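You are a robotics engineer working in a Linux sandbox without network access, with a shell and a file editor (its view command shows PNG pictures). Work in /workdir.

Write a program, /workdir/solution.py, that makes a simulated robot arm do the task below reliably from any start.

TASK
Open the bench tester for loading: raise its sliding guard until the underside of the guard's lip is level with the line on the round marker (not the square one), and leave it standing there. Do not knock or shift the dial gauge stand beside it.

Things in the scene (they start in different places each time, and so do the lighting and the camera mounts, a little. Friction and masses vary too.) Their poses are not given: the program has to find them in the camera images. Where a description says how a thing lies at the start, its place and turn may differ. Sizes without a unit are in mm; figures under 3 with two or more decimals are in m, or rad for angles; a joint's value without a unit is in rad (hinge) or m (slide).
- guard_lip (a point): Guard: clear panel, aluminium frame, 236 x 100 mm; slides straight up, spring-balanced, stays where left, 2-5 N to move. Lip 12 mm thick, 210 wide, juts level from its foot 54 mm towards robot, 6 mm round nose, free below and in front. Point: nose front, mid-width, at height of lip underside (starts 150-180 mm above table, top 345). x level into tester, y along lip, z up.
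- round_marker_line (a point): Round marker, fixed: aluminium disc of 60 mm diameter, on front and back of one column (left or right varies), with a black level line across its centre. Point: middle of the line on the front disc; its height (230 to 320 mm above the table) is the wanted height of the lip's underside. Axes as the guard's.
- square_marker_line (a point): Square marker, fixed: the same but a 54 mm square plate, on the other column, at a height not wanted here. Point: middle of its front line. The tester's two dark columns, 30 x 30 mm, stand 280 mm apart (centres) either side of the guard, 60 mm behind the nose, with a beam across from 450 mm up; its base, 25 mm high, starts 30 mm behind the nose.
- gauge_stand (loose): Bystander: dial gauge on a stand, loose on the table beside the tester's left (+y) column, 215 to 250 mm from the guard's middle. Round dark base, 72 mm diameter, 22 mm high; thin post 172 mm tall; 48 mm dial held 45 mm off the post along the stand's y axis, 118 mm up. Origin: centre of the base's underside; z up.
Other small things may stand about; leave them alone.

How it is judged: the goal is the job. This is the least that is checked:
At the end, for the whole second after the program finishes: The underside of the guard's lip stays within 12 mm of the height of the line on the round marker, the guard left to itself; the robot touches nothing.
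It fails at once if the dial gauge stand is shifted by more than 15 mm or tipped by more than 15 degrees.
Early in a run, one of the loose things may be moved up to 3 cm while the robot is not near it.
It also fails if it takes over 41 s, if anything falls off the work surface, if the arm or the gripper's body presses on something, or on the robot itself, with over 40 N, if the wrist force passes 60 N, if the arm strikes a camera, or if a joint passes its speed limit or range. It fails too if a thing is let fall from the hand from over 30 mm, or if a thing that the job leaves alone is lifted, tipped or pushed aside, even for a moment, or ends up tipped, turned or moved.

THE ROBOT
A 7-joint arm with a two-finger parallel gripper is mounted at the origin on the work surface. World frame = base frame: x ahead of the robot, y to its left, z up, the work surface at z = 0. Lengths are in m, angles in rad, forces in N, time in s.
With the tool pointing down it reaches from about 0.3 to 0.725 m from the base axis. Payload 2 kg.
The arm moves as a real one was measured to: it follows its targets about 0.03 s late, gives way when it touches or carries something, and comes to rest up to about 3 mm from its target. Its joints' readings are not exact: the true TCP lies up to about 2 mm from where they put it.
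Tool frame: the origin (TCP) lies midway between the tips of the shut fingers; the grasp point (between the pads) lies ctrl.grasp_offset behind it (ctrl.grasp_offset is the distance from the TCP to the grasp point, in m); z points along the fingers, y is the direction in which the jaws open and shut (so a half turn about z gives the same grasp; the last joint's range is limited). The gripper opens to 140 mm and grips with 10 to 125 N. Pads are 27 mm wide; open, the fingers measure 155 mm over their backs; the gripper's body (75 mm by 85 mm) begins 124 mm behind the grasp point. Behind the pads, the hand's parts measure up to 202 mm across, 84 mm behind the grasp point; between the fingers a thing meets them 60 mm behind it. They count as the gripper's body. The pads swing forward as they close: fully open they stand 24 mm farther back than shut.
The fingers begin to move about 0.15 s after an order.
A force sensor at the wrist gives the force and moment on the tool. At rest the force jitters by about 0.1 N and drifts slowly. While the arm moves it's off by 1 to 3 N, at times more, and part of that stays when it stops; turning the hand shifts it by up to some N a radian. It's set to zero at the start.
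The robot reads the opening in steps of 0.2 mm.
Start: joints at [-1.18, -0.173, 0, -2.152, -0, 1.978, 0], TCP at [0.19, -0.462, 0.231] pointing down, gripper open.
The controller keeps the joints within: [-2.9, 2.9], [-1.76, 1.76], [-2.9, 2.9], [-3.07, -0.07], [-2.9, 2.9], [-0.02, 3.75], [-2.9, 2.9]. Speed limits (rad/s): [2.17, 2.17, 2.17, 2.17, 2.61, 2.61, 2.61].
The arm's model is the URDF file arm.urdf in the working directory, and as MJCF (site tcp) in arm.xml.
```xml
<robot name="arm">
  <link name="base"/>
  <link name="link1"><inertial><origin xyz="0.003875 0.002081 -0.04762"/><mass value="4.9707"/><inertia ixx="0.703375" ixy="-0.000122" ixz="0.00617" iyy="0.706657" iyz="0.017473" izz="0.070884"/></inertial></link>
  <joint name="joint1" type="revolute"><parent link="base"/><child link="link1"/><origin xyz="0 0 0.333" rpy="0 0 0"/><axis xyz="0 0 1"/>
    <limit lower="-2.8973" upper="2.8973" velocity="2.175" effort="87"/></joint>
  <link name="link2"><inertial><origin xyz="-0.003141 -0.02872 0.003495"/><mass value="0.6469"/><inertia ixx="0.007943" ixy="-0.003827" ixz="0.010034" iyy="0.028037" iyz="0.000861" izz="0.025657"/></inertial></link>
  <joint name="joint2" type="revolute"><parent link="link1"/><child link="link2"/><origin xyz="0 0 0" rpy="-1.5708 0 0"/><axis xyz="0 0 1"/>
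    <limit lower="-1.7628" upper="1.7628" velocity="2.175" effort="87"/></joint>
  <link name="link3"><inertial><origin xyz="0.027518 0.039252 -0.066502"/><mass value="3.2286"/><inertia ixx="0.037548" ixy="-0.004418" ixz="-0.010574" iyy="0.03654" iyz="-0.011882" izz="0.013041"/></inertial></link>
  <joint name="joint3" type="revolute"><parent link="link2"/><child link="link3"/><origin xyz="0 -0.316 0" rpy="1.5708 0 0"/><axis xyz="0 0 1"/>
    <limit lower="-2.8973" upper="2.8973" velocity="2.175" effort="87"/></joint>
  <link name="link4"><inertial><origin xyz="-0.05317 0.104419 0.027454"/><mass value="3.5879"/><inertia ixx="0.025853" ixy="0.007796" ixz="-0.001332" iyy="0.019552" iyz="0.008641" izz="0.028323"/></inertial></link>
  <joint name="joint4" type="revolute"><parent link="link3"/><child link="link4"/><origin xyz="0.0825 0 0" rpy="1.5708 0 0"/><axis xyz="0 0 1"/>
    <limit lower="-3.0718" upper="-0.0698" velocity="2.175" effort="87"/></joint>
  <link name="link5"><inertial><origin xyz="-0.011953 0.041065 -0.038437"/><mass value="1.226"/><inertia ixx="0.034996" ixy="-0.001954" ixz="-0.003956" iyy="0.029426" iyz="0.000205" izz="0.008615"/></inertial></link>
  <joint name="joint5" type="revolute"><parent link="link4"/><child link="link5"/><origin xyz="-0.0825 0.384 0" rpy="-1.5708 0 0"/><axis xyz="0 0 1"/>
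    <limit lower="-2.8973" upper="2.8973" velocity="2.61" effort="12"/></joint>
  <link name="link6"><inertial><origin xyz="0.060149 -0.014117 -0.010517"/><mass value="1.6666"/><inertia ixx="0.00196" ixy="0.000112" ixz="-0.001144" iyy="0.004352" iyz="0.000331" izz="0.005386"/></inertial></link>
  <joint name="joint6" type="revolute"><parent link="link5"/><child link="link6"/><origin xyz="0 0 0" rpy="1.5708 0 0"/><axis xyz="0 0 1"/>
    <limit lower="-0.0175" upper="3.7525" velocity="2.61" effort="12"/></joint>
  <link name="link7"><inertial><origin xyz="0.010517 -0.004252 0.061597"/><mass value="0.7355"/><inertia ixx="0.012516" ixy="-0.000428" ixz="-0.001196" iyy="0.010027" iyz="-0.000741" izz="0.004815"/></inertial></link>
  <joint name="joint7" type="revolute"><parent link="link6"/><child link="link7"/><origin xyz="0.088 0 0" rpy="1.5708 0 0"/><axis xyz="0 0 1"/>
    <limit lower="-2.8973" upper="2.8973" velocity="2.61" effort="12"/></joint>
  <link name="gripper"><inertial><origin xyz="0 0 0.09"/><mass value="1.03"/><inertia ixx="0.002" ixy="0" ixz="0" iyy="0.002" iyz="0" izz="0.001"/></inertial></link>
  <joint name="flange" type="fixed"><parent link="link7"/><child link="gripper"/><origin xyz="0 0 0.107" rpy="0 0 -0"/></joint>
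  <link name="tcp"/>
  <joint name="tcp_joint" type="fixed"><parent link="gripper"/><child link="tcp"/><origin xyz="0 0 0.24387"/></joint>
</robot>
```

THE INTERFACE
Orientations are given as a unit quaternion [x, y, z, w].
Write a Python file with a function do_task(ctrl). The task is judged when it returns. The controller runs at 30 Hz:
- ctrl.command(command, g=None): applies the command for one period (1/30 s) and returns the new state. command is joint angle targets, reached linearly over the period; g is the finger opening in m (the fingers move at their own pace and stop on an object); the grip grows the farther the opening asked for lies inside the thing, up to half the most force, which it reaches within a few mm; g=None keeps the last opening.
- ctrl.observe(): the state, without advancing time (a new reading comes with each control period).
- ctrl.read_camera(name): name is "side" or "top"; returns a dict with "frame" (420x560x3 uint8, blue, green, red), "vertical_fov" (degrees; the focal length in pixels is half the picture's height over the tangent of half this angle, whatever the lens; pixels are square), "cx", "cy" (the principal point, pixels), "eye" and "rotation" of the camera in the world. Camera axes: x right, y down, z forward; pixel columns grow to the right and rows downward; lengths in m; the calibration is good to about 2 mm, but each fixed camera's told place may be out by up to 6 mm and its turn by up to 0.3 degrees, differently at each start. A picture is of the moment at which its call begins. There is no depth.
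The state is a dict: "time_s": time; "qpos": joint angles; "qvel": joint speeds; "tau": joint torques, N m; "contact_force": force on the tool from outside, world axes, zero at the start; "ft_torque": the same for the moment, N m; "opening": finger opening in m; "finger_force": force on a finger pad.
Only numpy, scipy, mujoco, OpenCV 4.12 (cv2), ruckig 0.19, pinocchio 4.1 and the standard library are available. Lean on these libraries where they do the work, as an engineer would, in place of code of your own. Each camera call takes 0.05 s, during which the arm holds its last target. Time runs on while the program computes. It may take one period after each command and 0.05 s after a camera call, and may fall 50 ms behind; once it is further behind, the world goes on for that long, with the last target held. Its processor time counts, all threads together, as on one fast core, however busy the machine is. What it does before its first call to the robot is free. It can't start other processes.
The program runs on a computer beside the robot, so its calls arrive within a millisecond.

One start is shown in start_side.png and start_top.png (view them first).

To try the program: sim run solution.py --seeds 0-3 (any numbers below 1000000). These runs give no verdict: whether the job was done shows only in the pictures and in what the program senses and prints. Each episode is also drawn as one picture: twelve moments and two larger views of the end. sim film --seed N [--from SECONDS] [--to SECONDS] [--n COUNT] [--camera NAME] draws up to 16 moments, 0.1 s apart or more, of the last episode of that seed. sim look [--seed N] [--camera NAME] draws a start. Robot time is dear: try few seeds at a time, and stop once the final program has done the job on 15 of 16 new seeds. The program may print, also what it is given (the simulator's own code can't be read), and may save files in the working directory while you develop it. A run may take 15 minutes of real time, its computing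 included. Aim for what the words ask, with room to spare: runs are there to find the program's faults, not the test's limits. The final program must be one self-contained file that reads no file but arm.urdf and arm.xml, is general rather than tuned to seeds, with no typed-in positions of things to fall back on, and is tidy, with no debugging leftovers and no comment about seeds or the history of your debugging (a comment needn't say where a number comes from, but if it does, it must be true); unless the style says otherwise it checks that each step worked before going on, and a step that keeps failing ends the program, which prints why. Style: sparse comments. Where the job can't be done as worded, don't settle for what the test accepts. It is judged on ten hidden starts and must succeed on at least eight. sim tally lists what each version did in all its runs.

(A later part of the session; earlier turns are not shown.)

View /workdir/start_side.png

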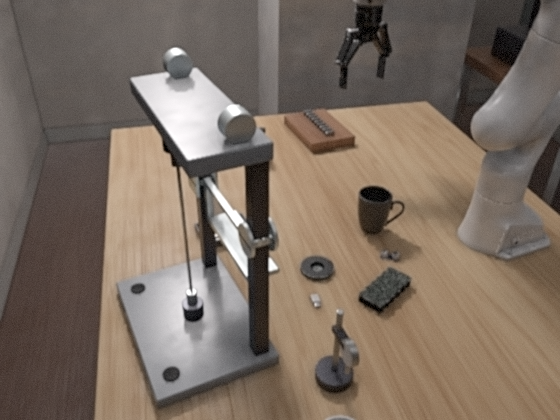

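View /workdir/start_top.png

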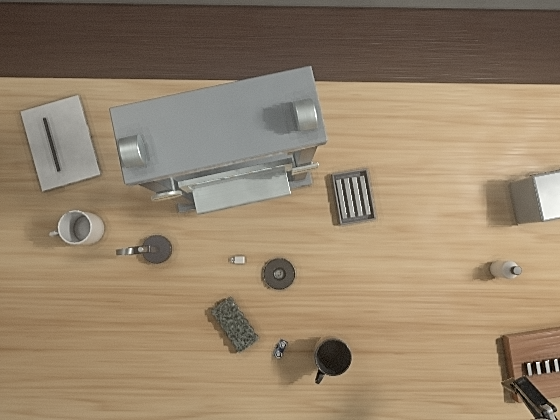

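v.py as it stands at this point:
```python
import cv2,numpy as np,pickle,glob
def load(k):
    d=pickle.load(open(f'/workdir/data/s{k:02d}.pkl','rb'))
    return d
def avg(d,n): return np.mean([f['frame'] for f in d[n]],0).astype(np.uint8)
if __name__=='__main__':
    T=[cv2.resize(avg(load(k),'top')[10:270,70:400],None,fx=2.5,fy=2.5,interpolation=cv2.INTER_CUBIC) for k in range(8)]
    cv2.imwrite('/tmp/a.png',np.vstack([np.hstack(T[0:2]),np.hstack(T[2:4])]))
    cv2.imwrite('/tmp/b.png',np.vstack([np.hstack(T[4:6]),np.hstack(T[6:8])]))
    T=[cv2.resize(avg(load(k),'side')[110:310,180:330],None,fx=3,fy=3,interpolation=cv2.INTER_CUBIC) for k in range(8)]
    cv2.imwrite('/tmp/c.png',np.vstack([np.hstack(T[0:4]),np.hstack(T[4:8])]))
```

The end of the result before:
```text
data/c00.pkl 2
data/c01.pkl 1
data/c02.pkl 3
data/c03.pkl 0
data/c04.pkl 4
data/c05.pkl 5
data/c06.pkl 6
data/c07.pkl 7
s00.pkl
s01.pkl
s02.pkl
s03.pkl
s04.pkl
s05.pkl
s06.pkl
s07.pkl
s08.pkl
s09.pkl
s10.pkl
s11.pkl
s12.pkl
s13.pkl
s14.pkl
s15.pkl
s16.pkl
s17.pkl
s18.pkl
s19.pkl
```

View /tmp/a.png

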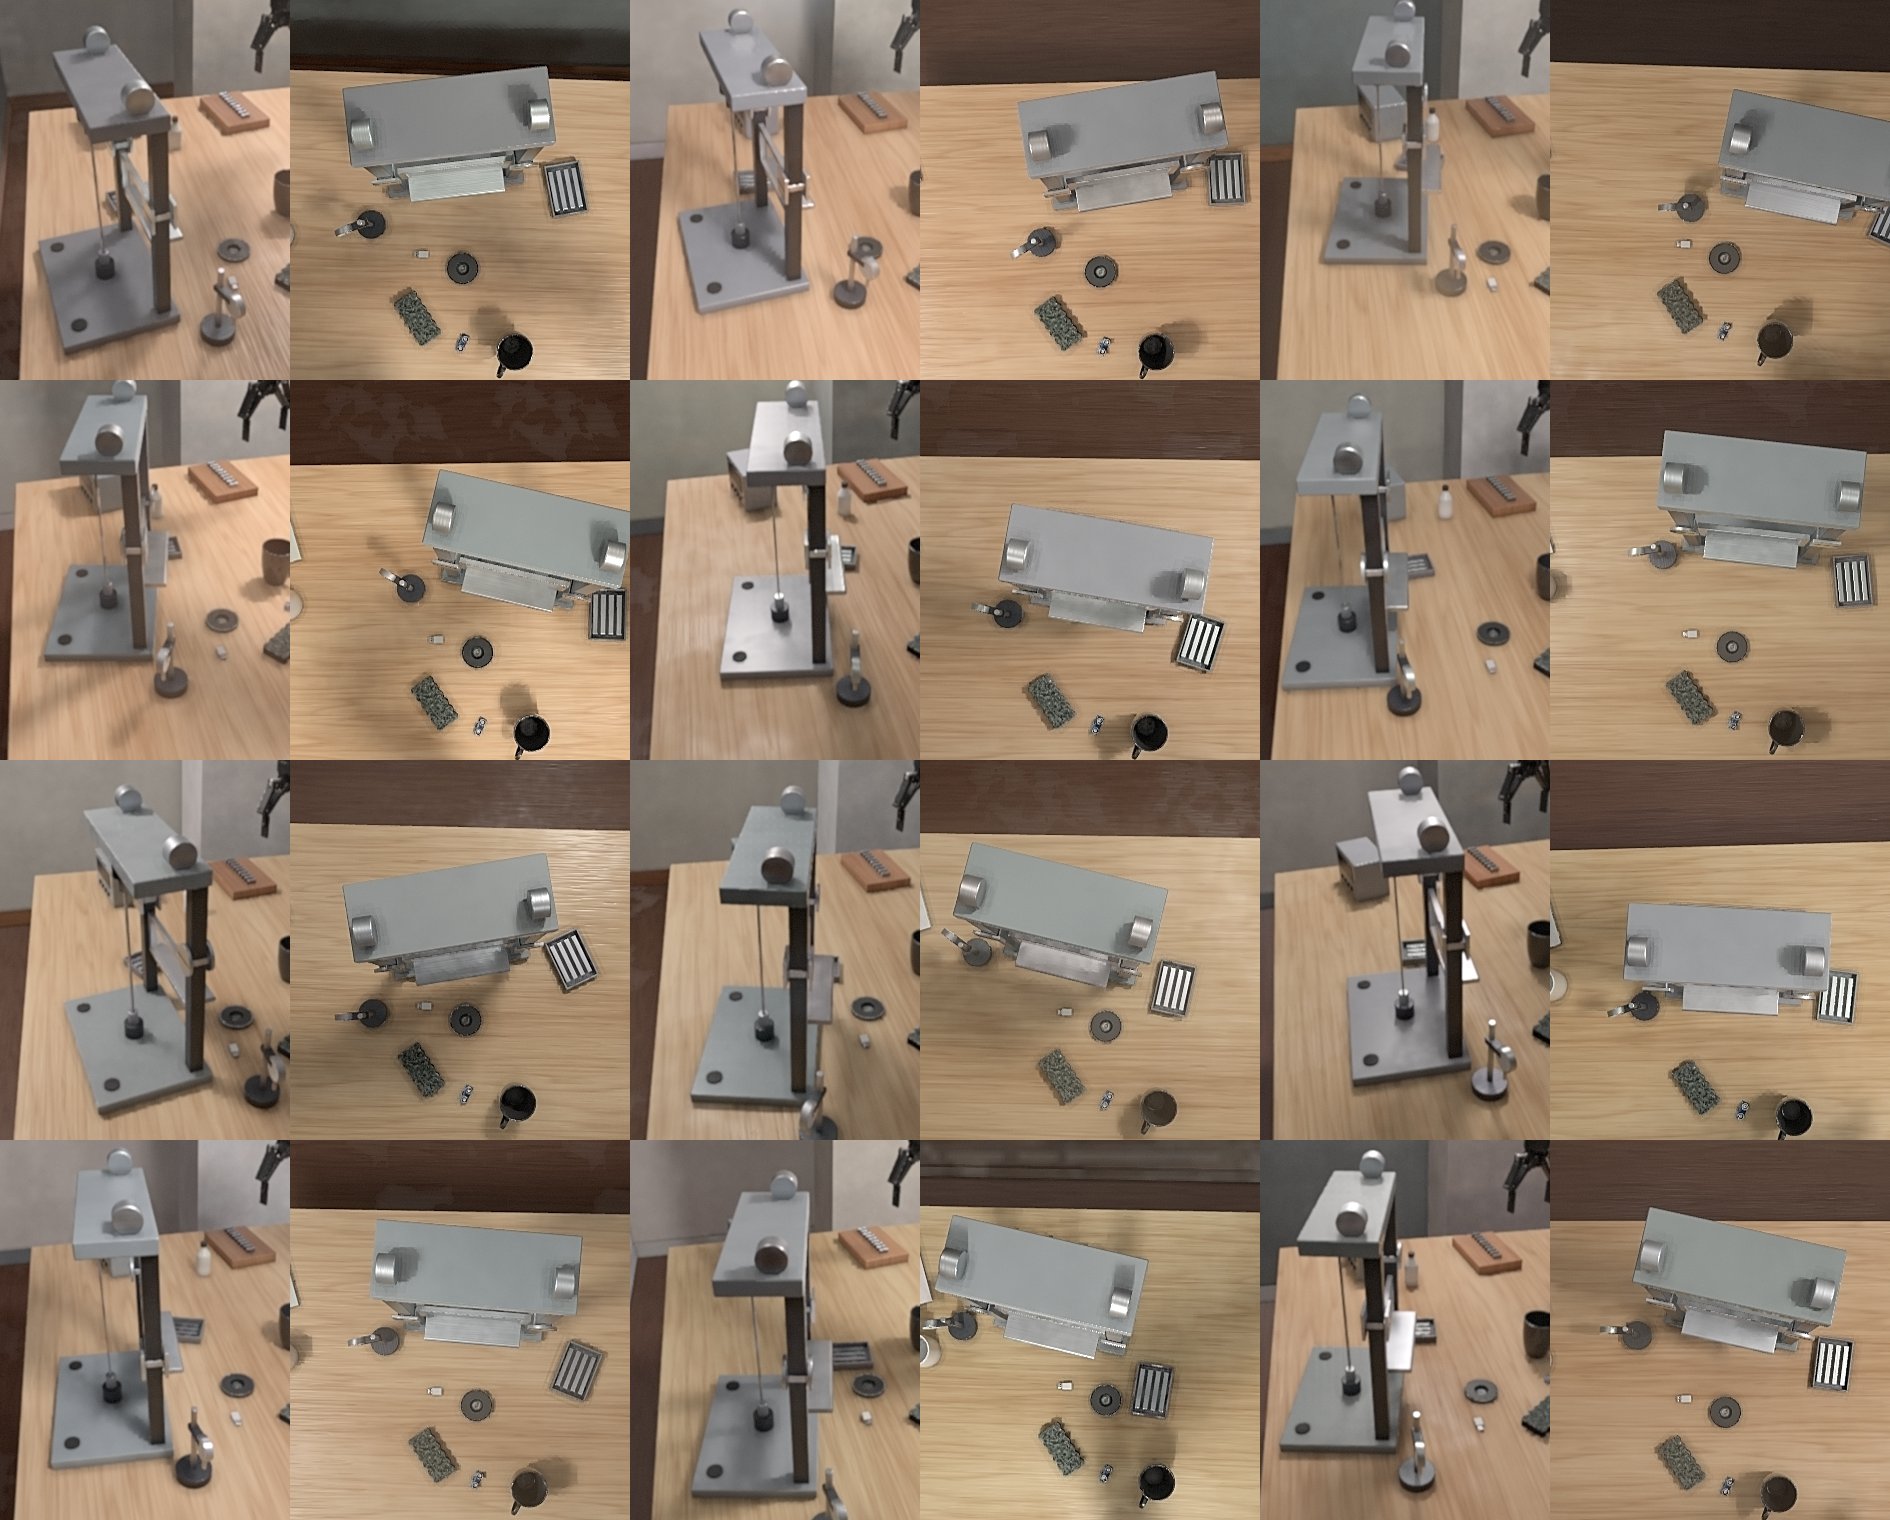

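```bash
cd /workdir; cat > fit.py <<'E'
import cv2,numpy as np
from scipy.spatial.transform import Rotation as Rot
from scipy.optimize import least_squares
from v import load
class View:
    def __init__(s,shots):
        c=shots[0]; s.img=np.mean([f['frame'] for f in shots],0).astype(np.float32)
        s.f=210/np.tan(np.radians(c['vertical_fov'])/2); s.c=np.array([c['cx'],c['cy']])
        s.eye=np.array(c['eye']); s.R=Rot.from_quat(c['rotation']).as_matrix()
    def proj(s,P,d=np.zeros(6),k=0):
        p=(P-s.eye-d[:3])@s.R@Rot.from_rotvec(d[3:]).as_matrix()
        u=p[...,:2]/p[...,2:]
        return s.c+s.f*u*(1+k*(u**2).sum(-1,keepdims=True))
    def samp(s,uv):
        return cv2.remap(s.img,uv[...,0].astype(np.float32),uv[...,1].astype(np.float32),cv2.INTER_CUBIC,borderMode=cv2.BORDER_REPLICATE)
def W(pose,P):
    c,s=np.cos(pose[2]),np.sin(pose[2])
    return P@np.array([[c,s,0],[-s,c,0],[0,0,1]])+[pose[0],pose[1],0]
def coarse(top,L=.33,D=.12,z=.48,x0=.04):
    best=(-1,)
    st=.003; xs=np.arange(.4,1.0,st); ys=np.arange(-.4,.4,st)
    G=np.stack(np.meshgrid(xs-.7,ys,[z],indexing='ij'),-1)[:,:,0]
    a,b=round(D/st),round(L/st)
    for yaw in np.radians(np.arange(-30,30.1,1.5)):
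        I=cv2.GaussianBlur(top.samp(top.proj(W((.7,0,yaw),G))),(0,0),1)
        gx,gy=[np.minimum(np.linalg.norm(np.gradient(I,axis=i),axis=2),8) for i in (0,1)]
        gx=cv2.blur(gx,(b,1),anchor=(0,0)); gy=cv2.blur(gy,(1,a),anchor=(0,0))
        S=gx[:-a,:-b]+gx[a:,:-b]+gy[:-a,:-b]+gy[:-a,b:]
        i,j=np.unravel_index(S.argmax(),S.shape)
        if S[i,j]>best[0]: best=(S[i,j],*W((.7,0,yaw),G[i,j]+[-x0,L/2,0])[:2],yaw)
    return best
def boxes(m,lip):
    return np.array([[[m['bx0'],-m['by'],.45],[m['bx1'],m['by'],m['bz']]],
      [[.03,-m['sy'],0],[m['sx'],m['sy'],.025]],
      [[.045,.125,.025],[.075,.155,.45]],[[.045,-.155,.025],[.075,-.125,.45]],
      [[0,-.105,lip],[.054,.105,lip+.012]]])
def edges(b):
    for ax in range(3):
        o=[i for i in range(3) if i!=ax]
        for i in (0,1):
            for j in (0,1):
                p=b[0].copy();p[o[0]]=b[i][o[0]];p[o[1]]=b[j][o[1]];q=p.copy();q[ax]=b[1][ax];yield p,q
def hidden(P,eye,B):
    d=eye-P; 
    t0=(B[:,None,0]+1e-4-P)/d; t1=(B[:,None,1]-1e-4-P)/d
    lo=np.minimum(t0,t1).max(-1); hi=np.maximum(t0,t1).min(-1)
    return ((lo<hi)&(hi>0)).any(0)
def inv(pose,p): return W((0,0,-pose[2]),p-[pose[0],pose[1],0])
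def draw(v,pose,B,d=np.zeros(6),k=0,sc=3):
    I=cv2.resize(v.img,None,fx=sc,fy=sc,interpolation=cv2.INTER_CUBIC).clip(0,255).astype(np.uint8)
    for b in B:
        for p,q in edges(b):
            P=np.linspace(p,q,int(np.linalg.norm(p-q)/.005)+2); P=P[~hidden(P,inv(pose,v.eye),B)]
            for u in (v.proj(W(pose,P),d,k)+.5)*sc-.5: cv2.circle(I,tuple(np.round(u).astype(int)),1,(0,0,255),-1)
    return I
M=dict(bx0=.04,bx1=.16,by=.165,bz=.48,sy=.17,sx=.25)
if __name__=='__main__':
    O=[]
    for k in range(20):
        d=load(k); t=View(d['top']); s=View(d['side']); c=coarse(t); print(k,np.round(c,3))
        if k in(1,2): O.append(np.hstack([draw(s,c[1:],boxes(M,.165))[50:1150,300:1000],draw(t,c[1:],boxes(M,.165))[:1100,400:1400]]))
    cv2.imwrite('/tmp/a.png',np.vstack(O))
E
python3 fit.py
```

View /tmp/a.png

```text
0 [27.385  0.634  0.049 -0.236]
1 [2.7656e+01 6.2200e-01 1.1000e-02 2.3600e-01]
2 [30.315  0.536  0.055 -0.209]
3 [ 2.6771e+01  4.9300e-01 -2.7000e-02  2.6000e-02]
4 [29.01   0.584  0.061 -0.236]
5 [ 2.64e+01  6.27e-01  7.00e-03 -1.05e-01]
6 [29.238  0.578 -0.052 -0.079]
7 [31.118  0.628  0.039 -0.131]
8 [27.425  0.633  0.042  0.131]
9 [28.212  0.624 -0.029  0.131]
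10 [29.094  0.573 -0.121 -0.183]
11 [29.002  0.578 -0.043 -0.236]
12 [ 3.0562e+01  5.2700e-01  2.9000e-02 -1.5700e-01]
13 [ 2.8102e+01  6.6400e-01 -1.1000e-02 -1.3100e-01]
14 [30.214  0.567  0.038  0.183]
15 [29.556  0.579  0.129 -0.209]
16 [29.397  0.521  0.037 -0.079]
17 [26.856  0.602  0.043 -0.052]
18 [31.758  0.588  0.155 -0.209]
19 [ 3.1634e+01  6.2700e-01  2.4000e-02 -2.0900e-01]
```

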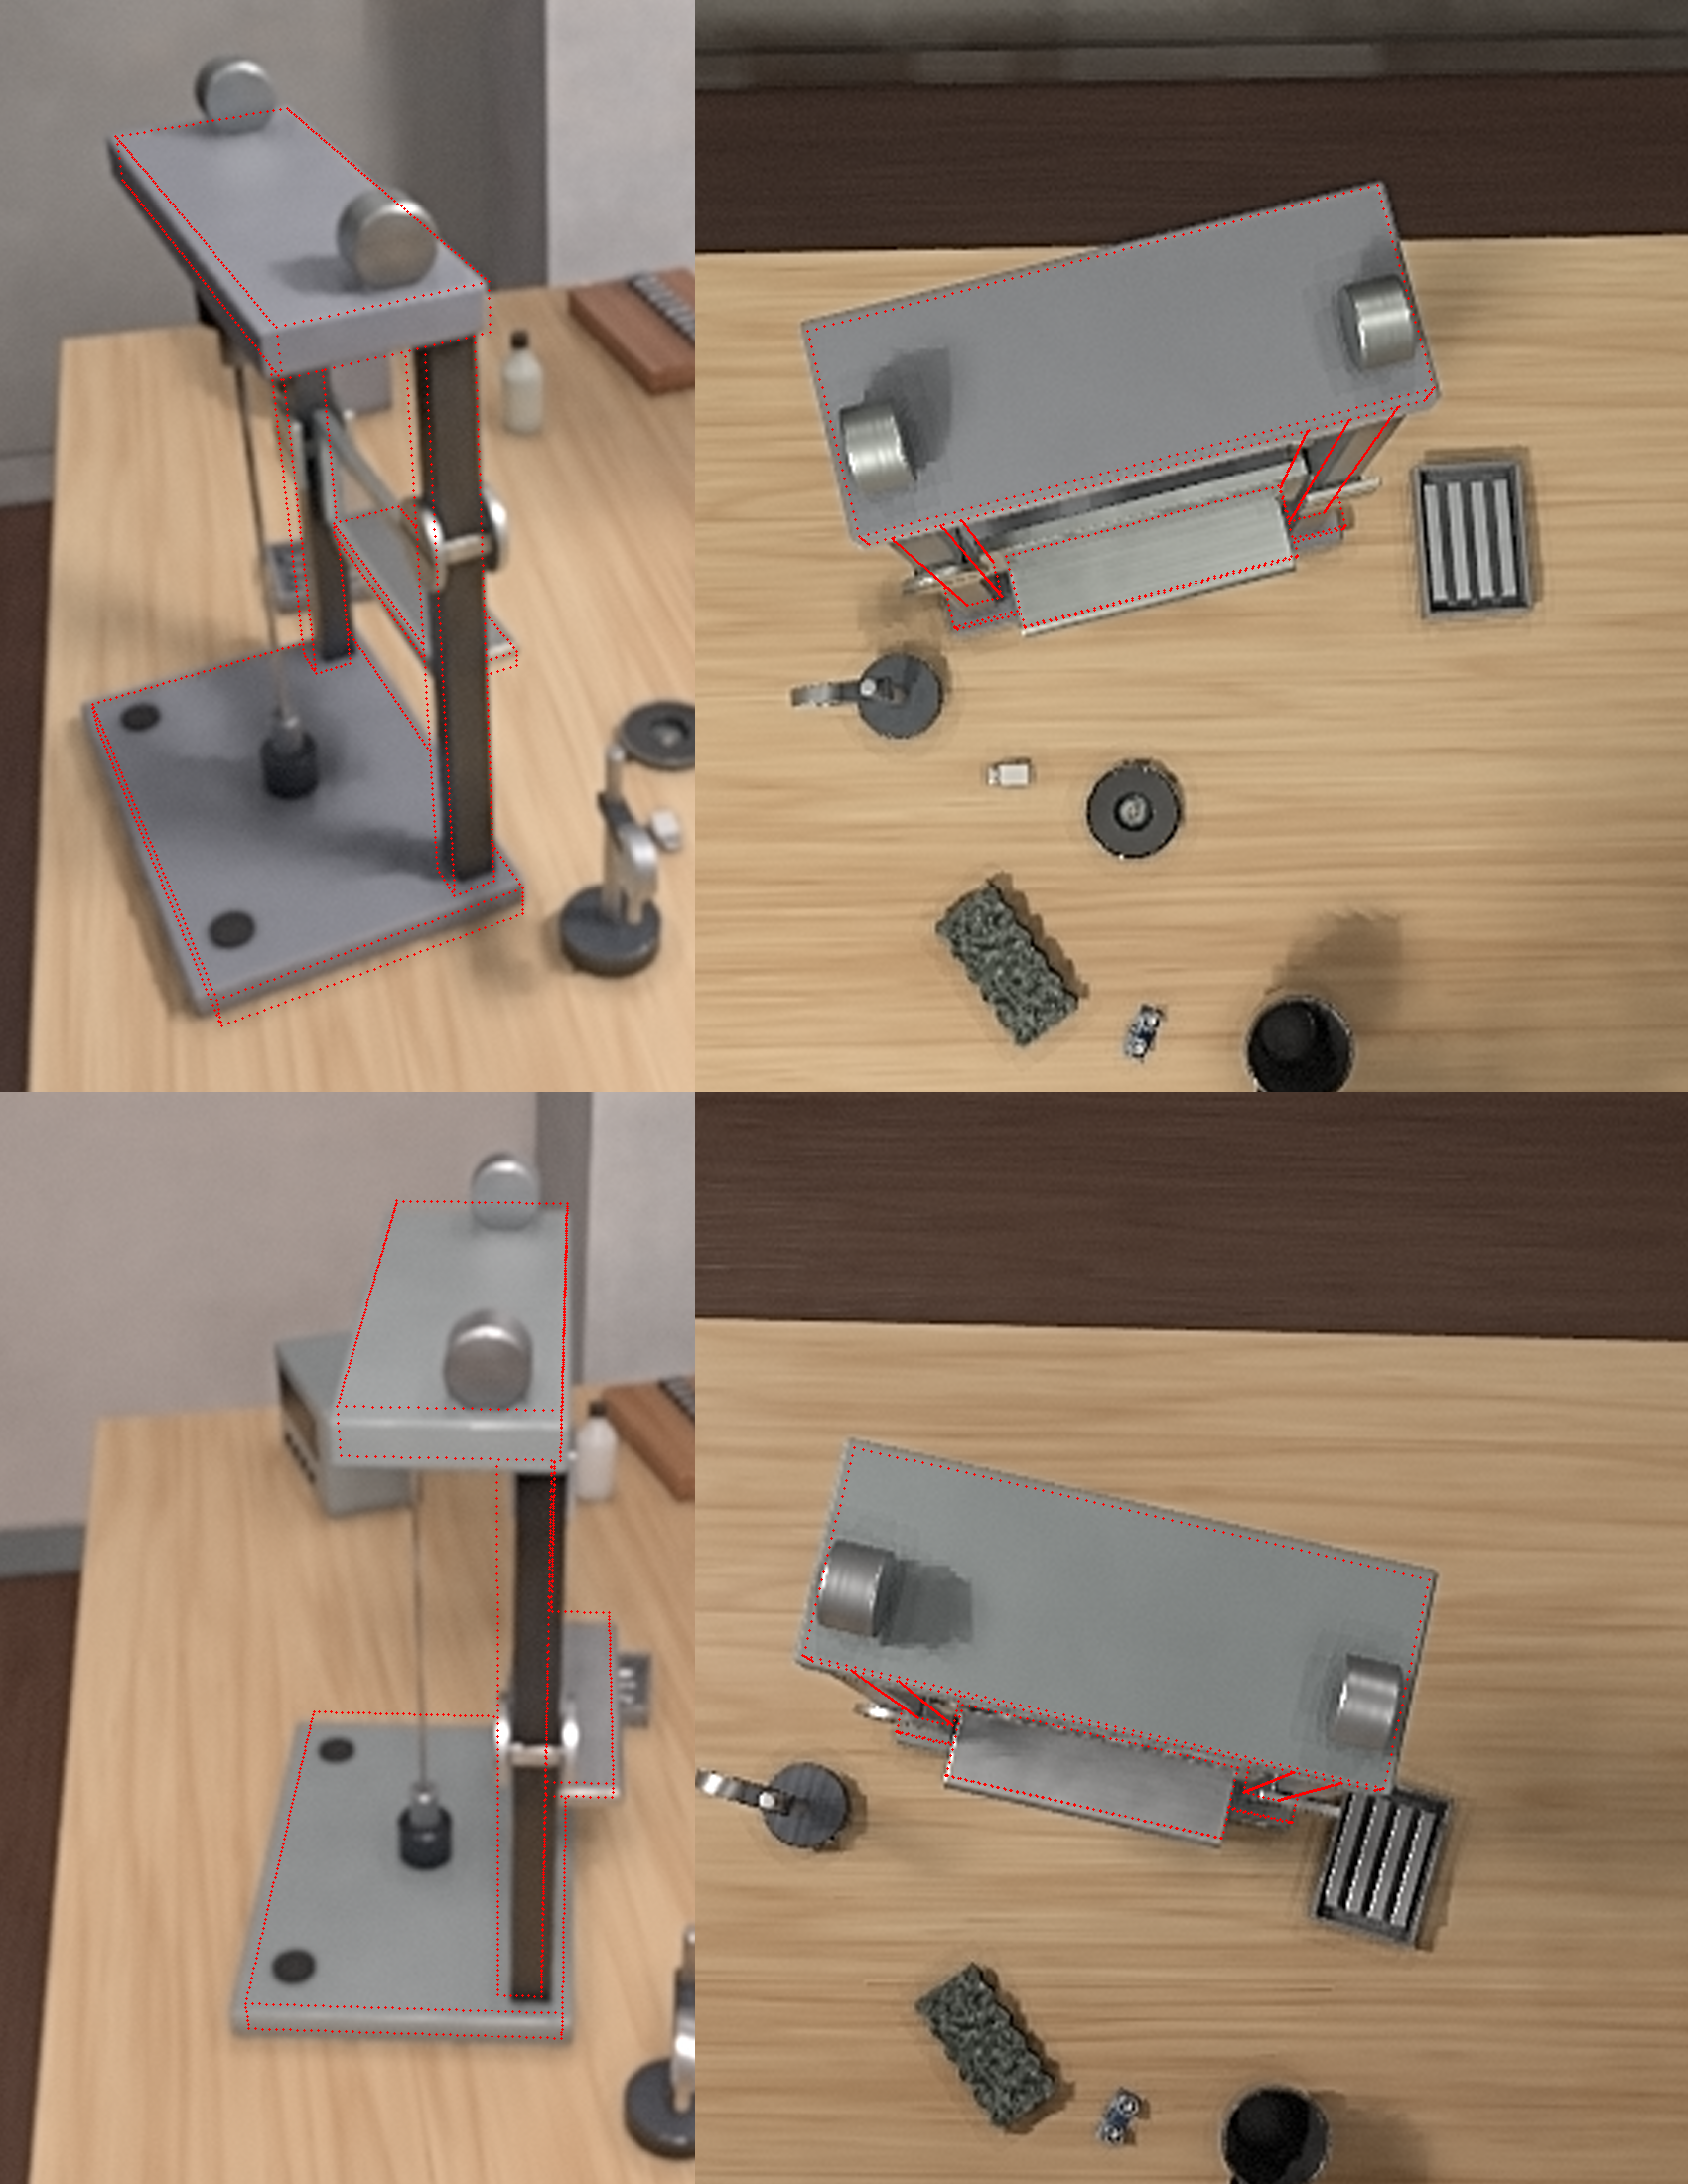

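```bash
cd /workdir; cat > cal.py <<'E'
from fit import *
import pickle,sys
from scipy.sparse import lil_matrix
GAM=float(sys.argv[1]) if len(sys.argv)>1 else 1
M=dict(bx0=.04,bx1=.165,by=.167,bz=.48,sy=.17,sx=.26,ks=0,kt=0,cw=.015,sx0=.03,lw=.105,lx=0.)
def boxes(m,lip):
    w=m['cw']
    return np.array([[[m['bx0'],-m['by'],.45],[m['bx1'],m['by'],m['bz']]],
      [[m['sx0'],-m['sy'],0],[m['sx'],m['sy'],.025]],
      [[.06-w,.14-w,.025],[.06+w,.14+w,.45]],[[.06-w,-.14-w,.025],[.06+w,-.14+w,.45]],
      [[m['lx'],-m['lw'],lip],[.054,m['lw'],lip+.012]]])
OCC=np.array([[[.05,-.118,.16],[.07,.118,.28]],[[.05,.11,.48],[.10,.155,.53]],[[.05,-.155,.48],[.10,-.11,.53]]])
def sil(B,eye):
    # (box, corner selector) for silhouette edge points
    I=[];S=[];A=[]
    for n,b in enumerate(B):
        for ax in range(3):
            o=[i for i in range(3) if i!=ax]
            for i in (0,1):
                for j in (0,1):
                    vi=(eye[o[0]]-b[i][o[0]])*(2*i-1)>0; vj=(eye[o[1]]-b[j][o[1]])*(2*j-1)>0
                    if vi==vj: continue
                    L=b[1][ax]-b[0][ax]
                    if L<.028: continue
                    t=np.arange(.008,L-.007,.008)/L
                    s=np.zeros((len(t),3));s[:,o[0]]=i;s[:,o[1]]=j;s[:,ax]=t
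                    I+=[n]*len(t);S.append(s);A+=[np.eye(3)[ax]]*len(t)
    return np.array(I),np.vstack(S),np.array(A)
def pts(B,I,S): return B[I,0]+S*(B[I,1]-B[I,0])
def match(v,pose,B,d,k,r):
    e=inv(pose,v.eye); I,S,A=sil(B,e); P=pts(B,I,S); ok=~hidden(P,e,np.vstack([B,OCC]))&(P[:,2]>.001)
    I,S,A,P=I[ok],S[ok],A[ok],P[ok]
    u=v.proj(W(pose,P),d,k); t=v.proj(W(pose,P+A*1e-3),d,k)-u; t/=np.linalg.norm(t,axis=1)[:,None]; n=t[:,::-1]*[1,-1]
    o=np.arange(-r-.75,r+.76,.25)
    pr=sum(v.samp(u[:,None]+o[:,None]*n[:,None]+a*t[:,None]) for a in(-1.5,0,1.5))/3
    pr=255*(pr.clip(0)/255)**GAM
    g=np.linalg.norm(pr[:,6:]-pr[:,:-6],axis=2); o=o[3:-3]; j=g.argmax(1)
    ok=(j>0)&(j<len(o)-1)&(g.max(1)>10)
    return I[ok],S[ok],(u+o[j][:,None]*n)[ok],n[ok]
N=20
V=[(View(load(k)['side']),View(load(k)['top'])) for k in range(N)]
X=np.array([np.r_[coarse(v[1])[1:],.165,np.zeros(12)] for v in V])
sig=np.tile([.0035]*3+[.003]*3,2)
keys=list(M)
def res1(x,m,v,mt):
    B=boxes(m,x[3]); R=[]
    for c in (0,1):
        I,S,u,n=mt[c]; R.append(((v[c].proj(W(x[:3],pts(B,I,S)),x[4+6*c:10+6*c],m[('ks','kt')[c]])-u)*n).sum(1))
    return np.r_[np.concatenate(R),x[4:]/sig*.7]
for it,r in enumerate([6,5,4,3,2,2,1.5]):
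    MT=[[match(v[c],x[:3],boxes(M,x[3]),x[4+6*c:10+6*c],M[('ks','kt')[c]],r) for c in(0,1)] for v,x in zip(V,X)]
    def f(z):
        m=dict(zip(keys,z)); Z=z[len(keys):].reshape(N,-1)
        return np.concatenate([res1(Z[i],m,V[i],MT[i]) for i in range(N)])
    z=np.r_[list(M.values()),X.ravel()]
    ln=[len(res1(X[i],M,V[i],MT[i])) for i in range(N)]; sp=lil_matrix((sum(ln),len(z))); sp[:,:len(keys)]=1;a=0
    for i,l in enumerate(ln): sp[a:a+l,len(keys)+16*i:len(keys)+16*i+16]=1;a+=l
    for _ in range(4):
        from scipy.optimize._numdiff import approx_derivative
        r0=f(z); J=approx_derivative(f,z,method='2-point',sparsity=sp).toarray(); w=1/(1+(r0/(r/4))**2)
        z=z-np.linalg.solve(J.T@(J*w[:,None])+1e-6*np.eye(len(z)),J.T@(w*r0))
    M=dict(zip(keys,z)); X=z[len(keys):].reshape(N,-1)
    print(r,np.median(abs(f(z))),{k:round(float(v),4) for k,v in M.items()})
np.set_printoptions(suppress=True,linewidth=200,precision=1)
print(X*1000); print(X[:,4:].mean(0)*1000)
pickle.dump((M,X),open('cal.pkl','wb'))
E
python3 cal.py 2.2 | head -7; python3 cal.py 1
```

```text
6 0.5608246683076114 {'bx0': 0.0444, 'bx1': 0.1714, 'by': 0.168, 'bz': 0.4803, 'sy': 0.1697, 'sx': 0.2679, 'ks': 0.0363, 'kt': -0.0262, 'cw': 0.0149, 'sx0': 0.0348, 'lw': 0.1035, 'lx': 0.0004}
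5 0.4385734465819442 {'bx0': 0.0455, 'bx1': 0.173, 'by': 0.1683, 'bz': 0.4789, 'sy': 0.1688, 'sx': 0.2684, 'ks': 0.0351, 'kt': -0.0131, 'cw': 0.0145, 'sx0': 0.0363, 'lw': 0.1034, 'lx': 0.0012}
4 0.3888966707232562 {'bx0': 0.0455, 'bx1': 0.1731, 'by': 0.1685, 'bz': 0.4787, 'sy': 0.1686, 'sx': 0.2683, 'ks': 0.0279, 'kt': -0.007, 'cw': 0.0144, 'sx0': 0.0358, 'lw': 0.1035, 'lx': 0.0018}
3 0.3045775709777431 {'bx0': 0.0454, 'bx1': 0.1731, 'by': 0.1685, 'bz': 0.4789, 'sy': 0.1687, 'sx': 0.2682, 'ks': 0.0106, 'kt': -0.0012, 'cw': 0.0144, 'sx0': 0.0325, 'lw': 0.1036, 'lx': 0.0023}
2 0.2504348679932764 {'bx0': 0.0453, 'bx1': 0.1732, 'by': 0.1685, 'bz': 0.4788, 'sy': 0.1684, 'sx': 0.268, 'ks': -0.0082, 'kt': 0.0071, 'cw': 0.0143, 'sx0': 0.031, 'lw': 0.1037, 'lx': 0.0027}
2 0.25141525427539513 {'bx0': 0.0453, 'bx1': 0.1732, 'by': 0.1686, 'bz': 0.4786, 'sy': 0.1683, 'sx': 0.2679, 'ks': -0.011, 'kt': 0.0102, 'cw': 0.0143, 'sx0': 0.0308, 'lw': 0.1037, 'lx': 0.0028}
1.5 0.24026673892335418 {'bx0': 0.0453, 'bx1': 0.1732, 'by': 0.1686, 'bz': 0.4786, 'sy': 0.1681, 'sx': 0.2679, 'ks': -0.0153, 'kt': 0.0091, 'cw': 0.0143, 'sx0': 0.0309, 'lw': 0.1037, 'lx': 0.0029}
6 0.5745199514938559 {'bx0': 0.0444, 'bx1': 0.1719, 'by': 0.1677, 'bz': 0.4802, 'sy': 0.1685, 'sx': 0.2676, 'ks': 0.0471, 'kt': -0.0347, 'cw': 0.0143, 'sx0': 0.0362, 'lw': 0.1037, 'lx': 0.0004}
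5 0.4456480141437541 {'bx0': 0.0453, 'bx1': 0.1731, 'by': 0.1678, 'bz': 0.4793, 'sy': 0.1676, 'sx': 0.2682, 'ks': 0.0321, 'kt': -0.0178, 'cw': 0.0139, 'sx0': 0.04, 'lw': 0.1036, 'lx': 0.0014}
4 0.38067017217010674 {'bx0': 0.0454, 'bx1': 0.1731, 'by': 0.1677, 'bz': 0.4788, 'sy': 0.1679, 'sx': 0.2679, 'ks': 0.0315, 'kt': -0.0103, 'cw': 0.0138, 'sx0': 0.0407, 'lw': 0.1034, 'lx': 0.0018}
3 0.29585181803753596 {'bx0': 0.0453, 'bx1': 0.1729, 'by': 0.1676, 'bz': 0.4789, 'sy': 0.1684, 'sx': 0.2678, 'ks': 0.0223, 'kt': 0.0015, 'cw': 0.0138, 'sx0': 0.0427, 'lw': 0.1034, 'lx': 0.0023}
2 0.2503899937861679 {'bx0': 0.0452, 'bx1': 0.1728, 'by': 0.1676, 'bz': 0.4788, 'sy': 0.1685, 'sx': 0.2676, 'ks': 0.013, 'kt': 0.0017, 'cw': 0.0137, 'sx0': 0.0438, 'lw': 0.1034, 'lx': 0.0027}
2 0.24933243770023386 {'bx0': 0.0452, 'bx1': 0.1728, 'by': 0.1676, 'bz': 0.4789, 'sy': 0.1686, 'sx': 0.2676, 'ks': 0.0083, 'kt': 0.001, 'cw': 0.0137, 'sx0': 0.0445, 'lw': 0.1034, 'lx': 0.0029}
1.5 0.23729320601247259 {'bx0': 0.0452, 'bx1': 0.1729, 'by': 0.1676, 'bz': 0.4789, 'sy': 0.1684, 'sx': 0.2676, 'ks': 0.0013, 'kt': -0.0016, 'cw': 0.0137, 'sx0': 0.0449, 'lw': 0.1034, 'lx': 0.0031}
[[ 620.4   50.5 -242.2  182.1    1.2   -0.4    1.6    2.8   -0.3    3.9   -1.2    0.4  -10.2   -1.5    3.4   -1.3]
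 [ 613.7    7.   221.   167.9   -3.5    0.    -0.6    0.1   -0.6    0.4    3.5   -0.    -4.9   -1.5    4.2    1. ]
 [ 519.3   61.6 -205.3  172.4   -2.2   -2.6   -2.     3.6    8.    -0.4    2.2    2.6  -17.9   -9.2   -1.4    0.5]
 [ 483.7  -21.5   40.2  165.8    0.3   -7.    -0.4   -6.5   -2.2   -2.3   -0.3    6.9  -15.3    5.3   -0.7    2.1]
 [ 578.3   61.8 -214.5  164.8   -1.    -0.7    1.1    1.6    1.5    5.4    1.     0.7    1.1    2.2    0.5   -0.7]
 [ 616.6   12.5 -109.7  167.1    0.4   -2.8   -4.4    2.7    4.1   -0.1   -0.4    2.8   -5.4   -1.     0.    -1.5]
 [ 569.8  -46.6  -62.4  163.8   -0.6   -6.8   -5.9    0.    -0.1   -5.6    0.6    6.8  -11.6    2.3   -0.3    3.5]
 [ 617.2   45.  -132.7  164.9   -6.2   -5.1   -4.9    0.4   -0.1    0.3    6.2    5.1   -6.8   -6.6    0.9    0.1]
 [ 621.5   42.2  139.8  164.3   -0.7   -3.4   -5.    -2.4   -0.6    1.4    0.7    3.4  -10.8   -1.7    0.6    0.2]
 [ 612.4  -31.6  140.2  178.9   -0.     0.8    3.6    4.8    0.3    4.1    0.    -0.8   -7.6   -3.2    0.3   -6.5]
 [ 566.1 -109.5 -176.7  173.5    0.4   -4.3   -2.1    0.6    0.     0.5   -0.4    4.3   -8.1    2.1   -5.2   -3. ]
 [ 573.3  -37.6 -234.7  160.1   -3.6   -0.6   -8.7    4.3    4.    -0.8    3.6    0.6  -12.1    2.3   -1.2    0.4]
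 [ 522.6   34.  -157.8  167.7    0.2    1.8   -1.1   -2.4    0.8    5.3   -0.2   -1.8    3.2    2.8   -4.8   -0.9]
 [ 649.9  -12.  -119.5  160.3   -0.3    0.1   -2.8   -0.4    0.1    2.2    0.3   -0.1   -8.9   -4.8    0.1   -0.3]
 [ 559.3   37.6  183.1  155.8   -2.9    0.6   -2.1   -0.2    0.5   -0.5    2.9   -0.6  -12.6    1.5   -1.     0.7]
 [ 569.2  127.9 -224.3  161.2   -1.7   -9.    -3.4    1.7   -4.     0.4    1.7    9.    -9.    -2.    13.5    2.1]
 [ 515.5   40.1  -78.4  181.9    1.7    8.6   -5.6    7.2    2.6   -3.3   -1.7   -8.6   -0.1    6.4   -9.5   -1.6]
 [ 598.2   44.3  -66.5  171.2   -1.1   -0.2   -4.4   -1.2    2.2   -1.9    1.1    0.2   -8.1    1.8    2.4    0.3]
 [ 577.5  158.1 -209.7  163.1    0.8   -4.9   -3.4    4.9    0.2   -0.1   -0.8    4.9    0.8    1.     5.2   -1.6]
 [ 618.8   27.9 -214.5  174.8   -0.4   -1.1   -7.2    2.5    3.9   -2.9    0.4    1.1   -3.5   -1.2    0.5    0. ]]
[-1.  -1.8 -2.9  1.2  1.   0.3  1.   1.8 -7.4 -0.2  0.4 -0.3]
```

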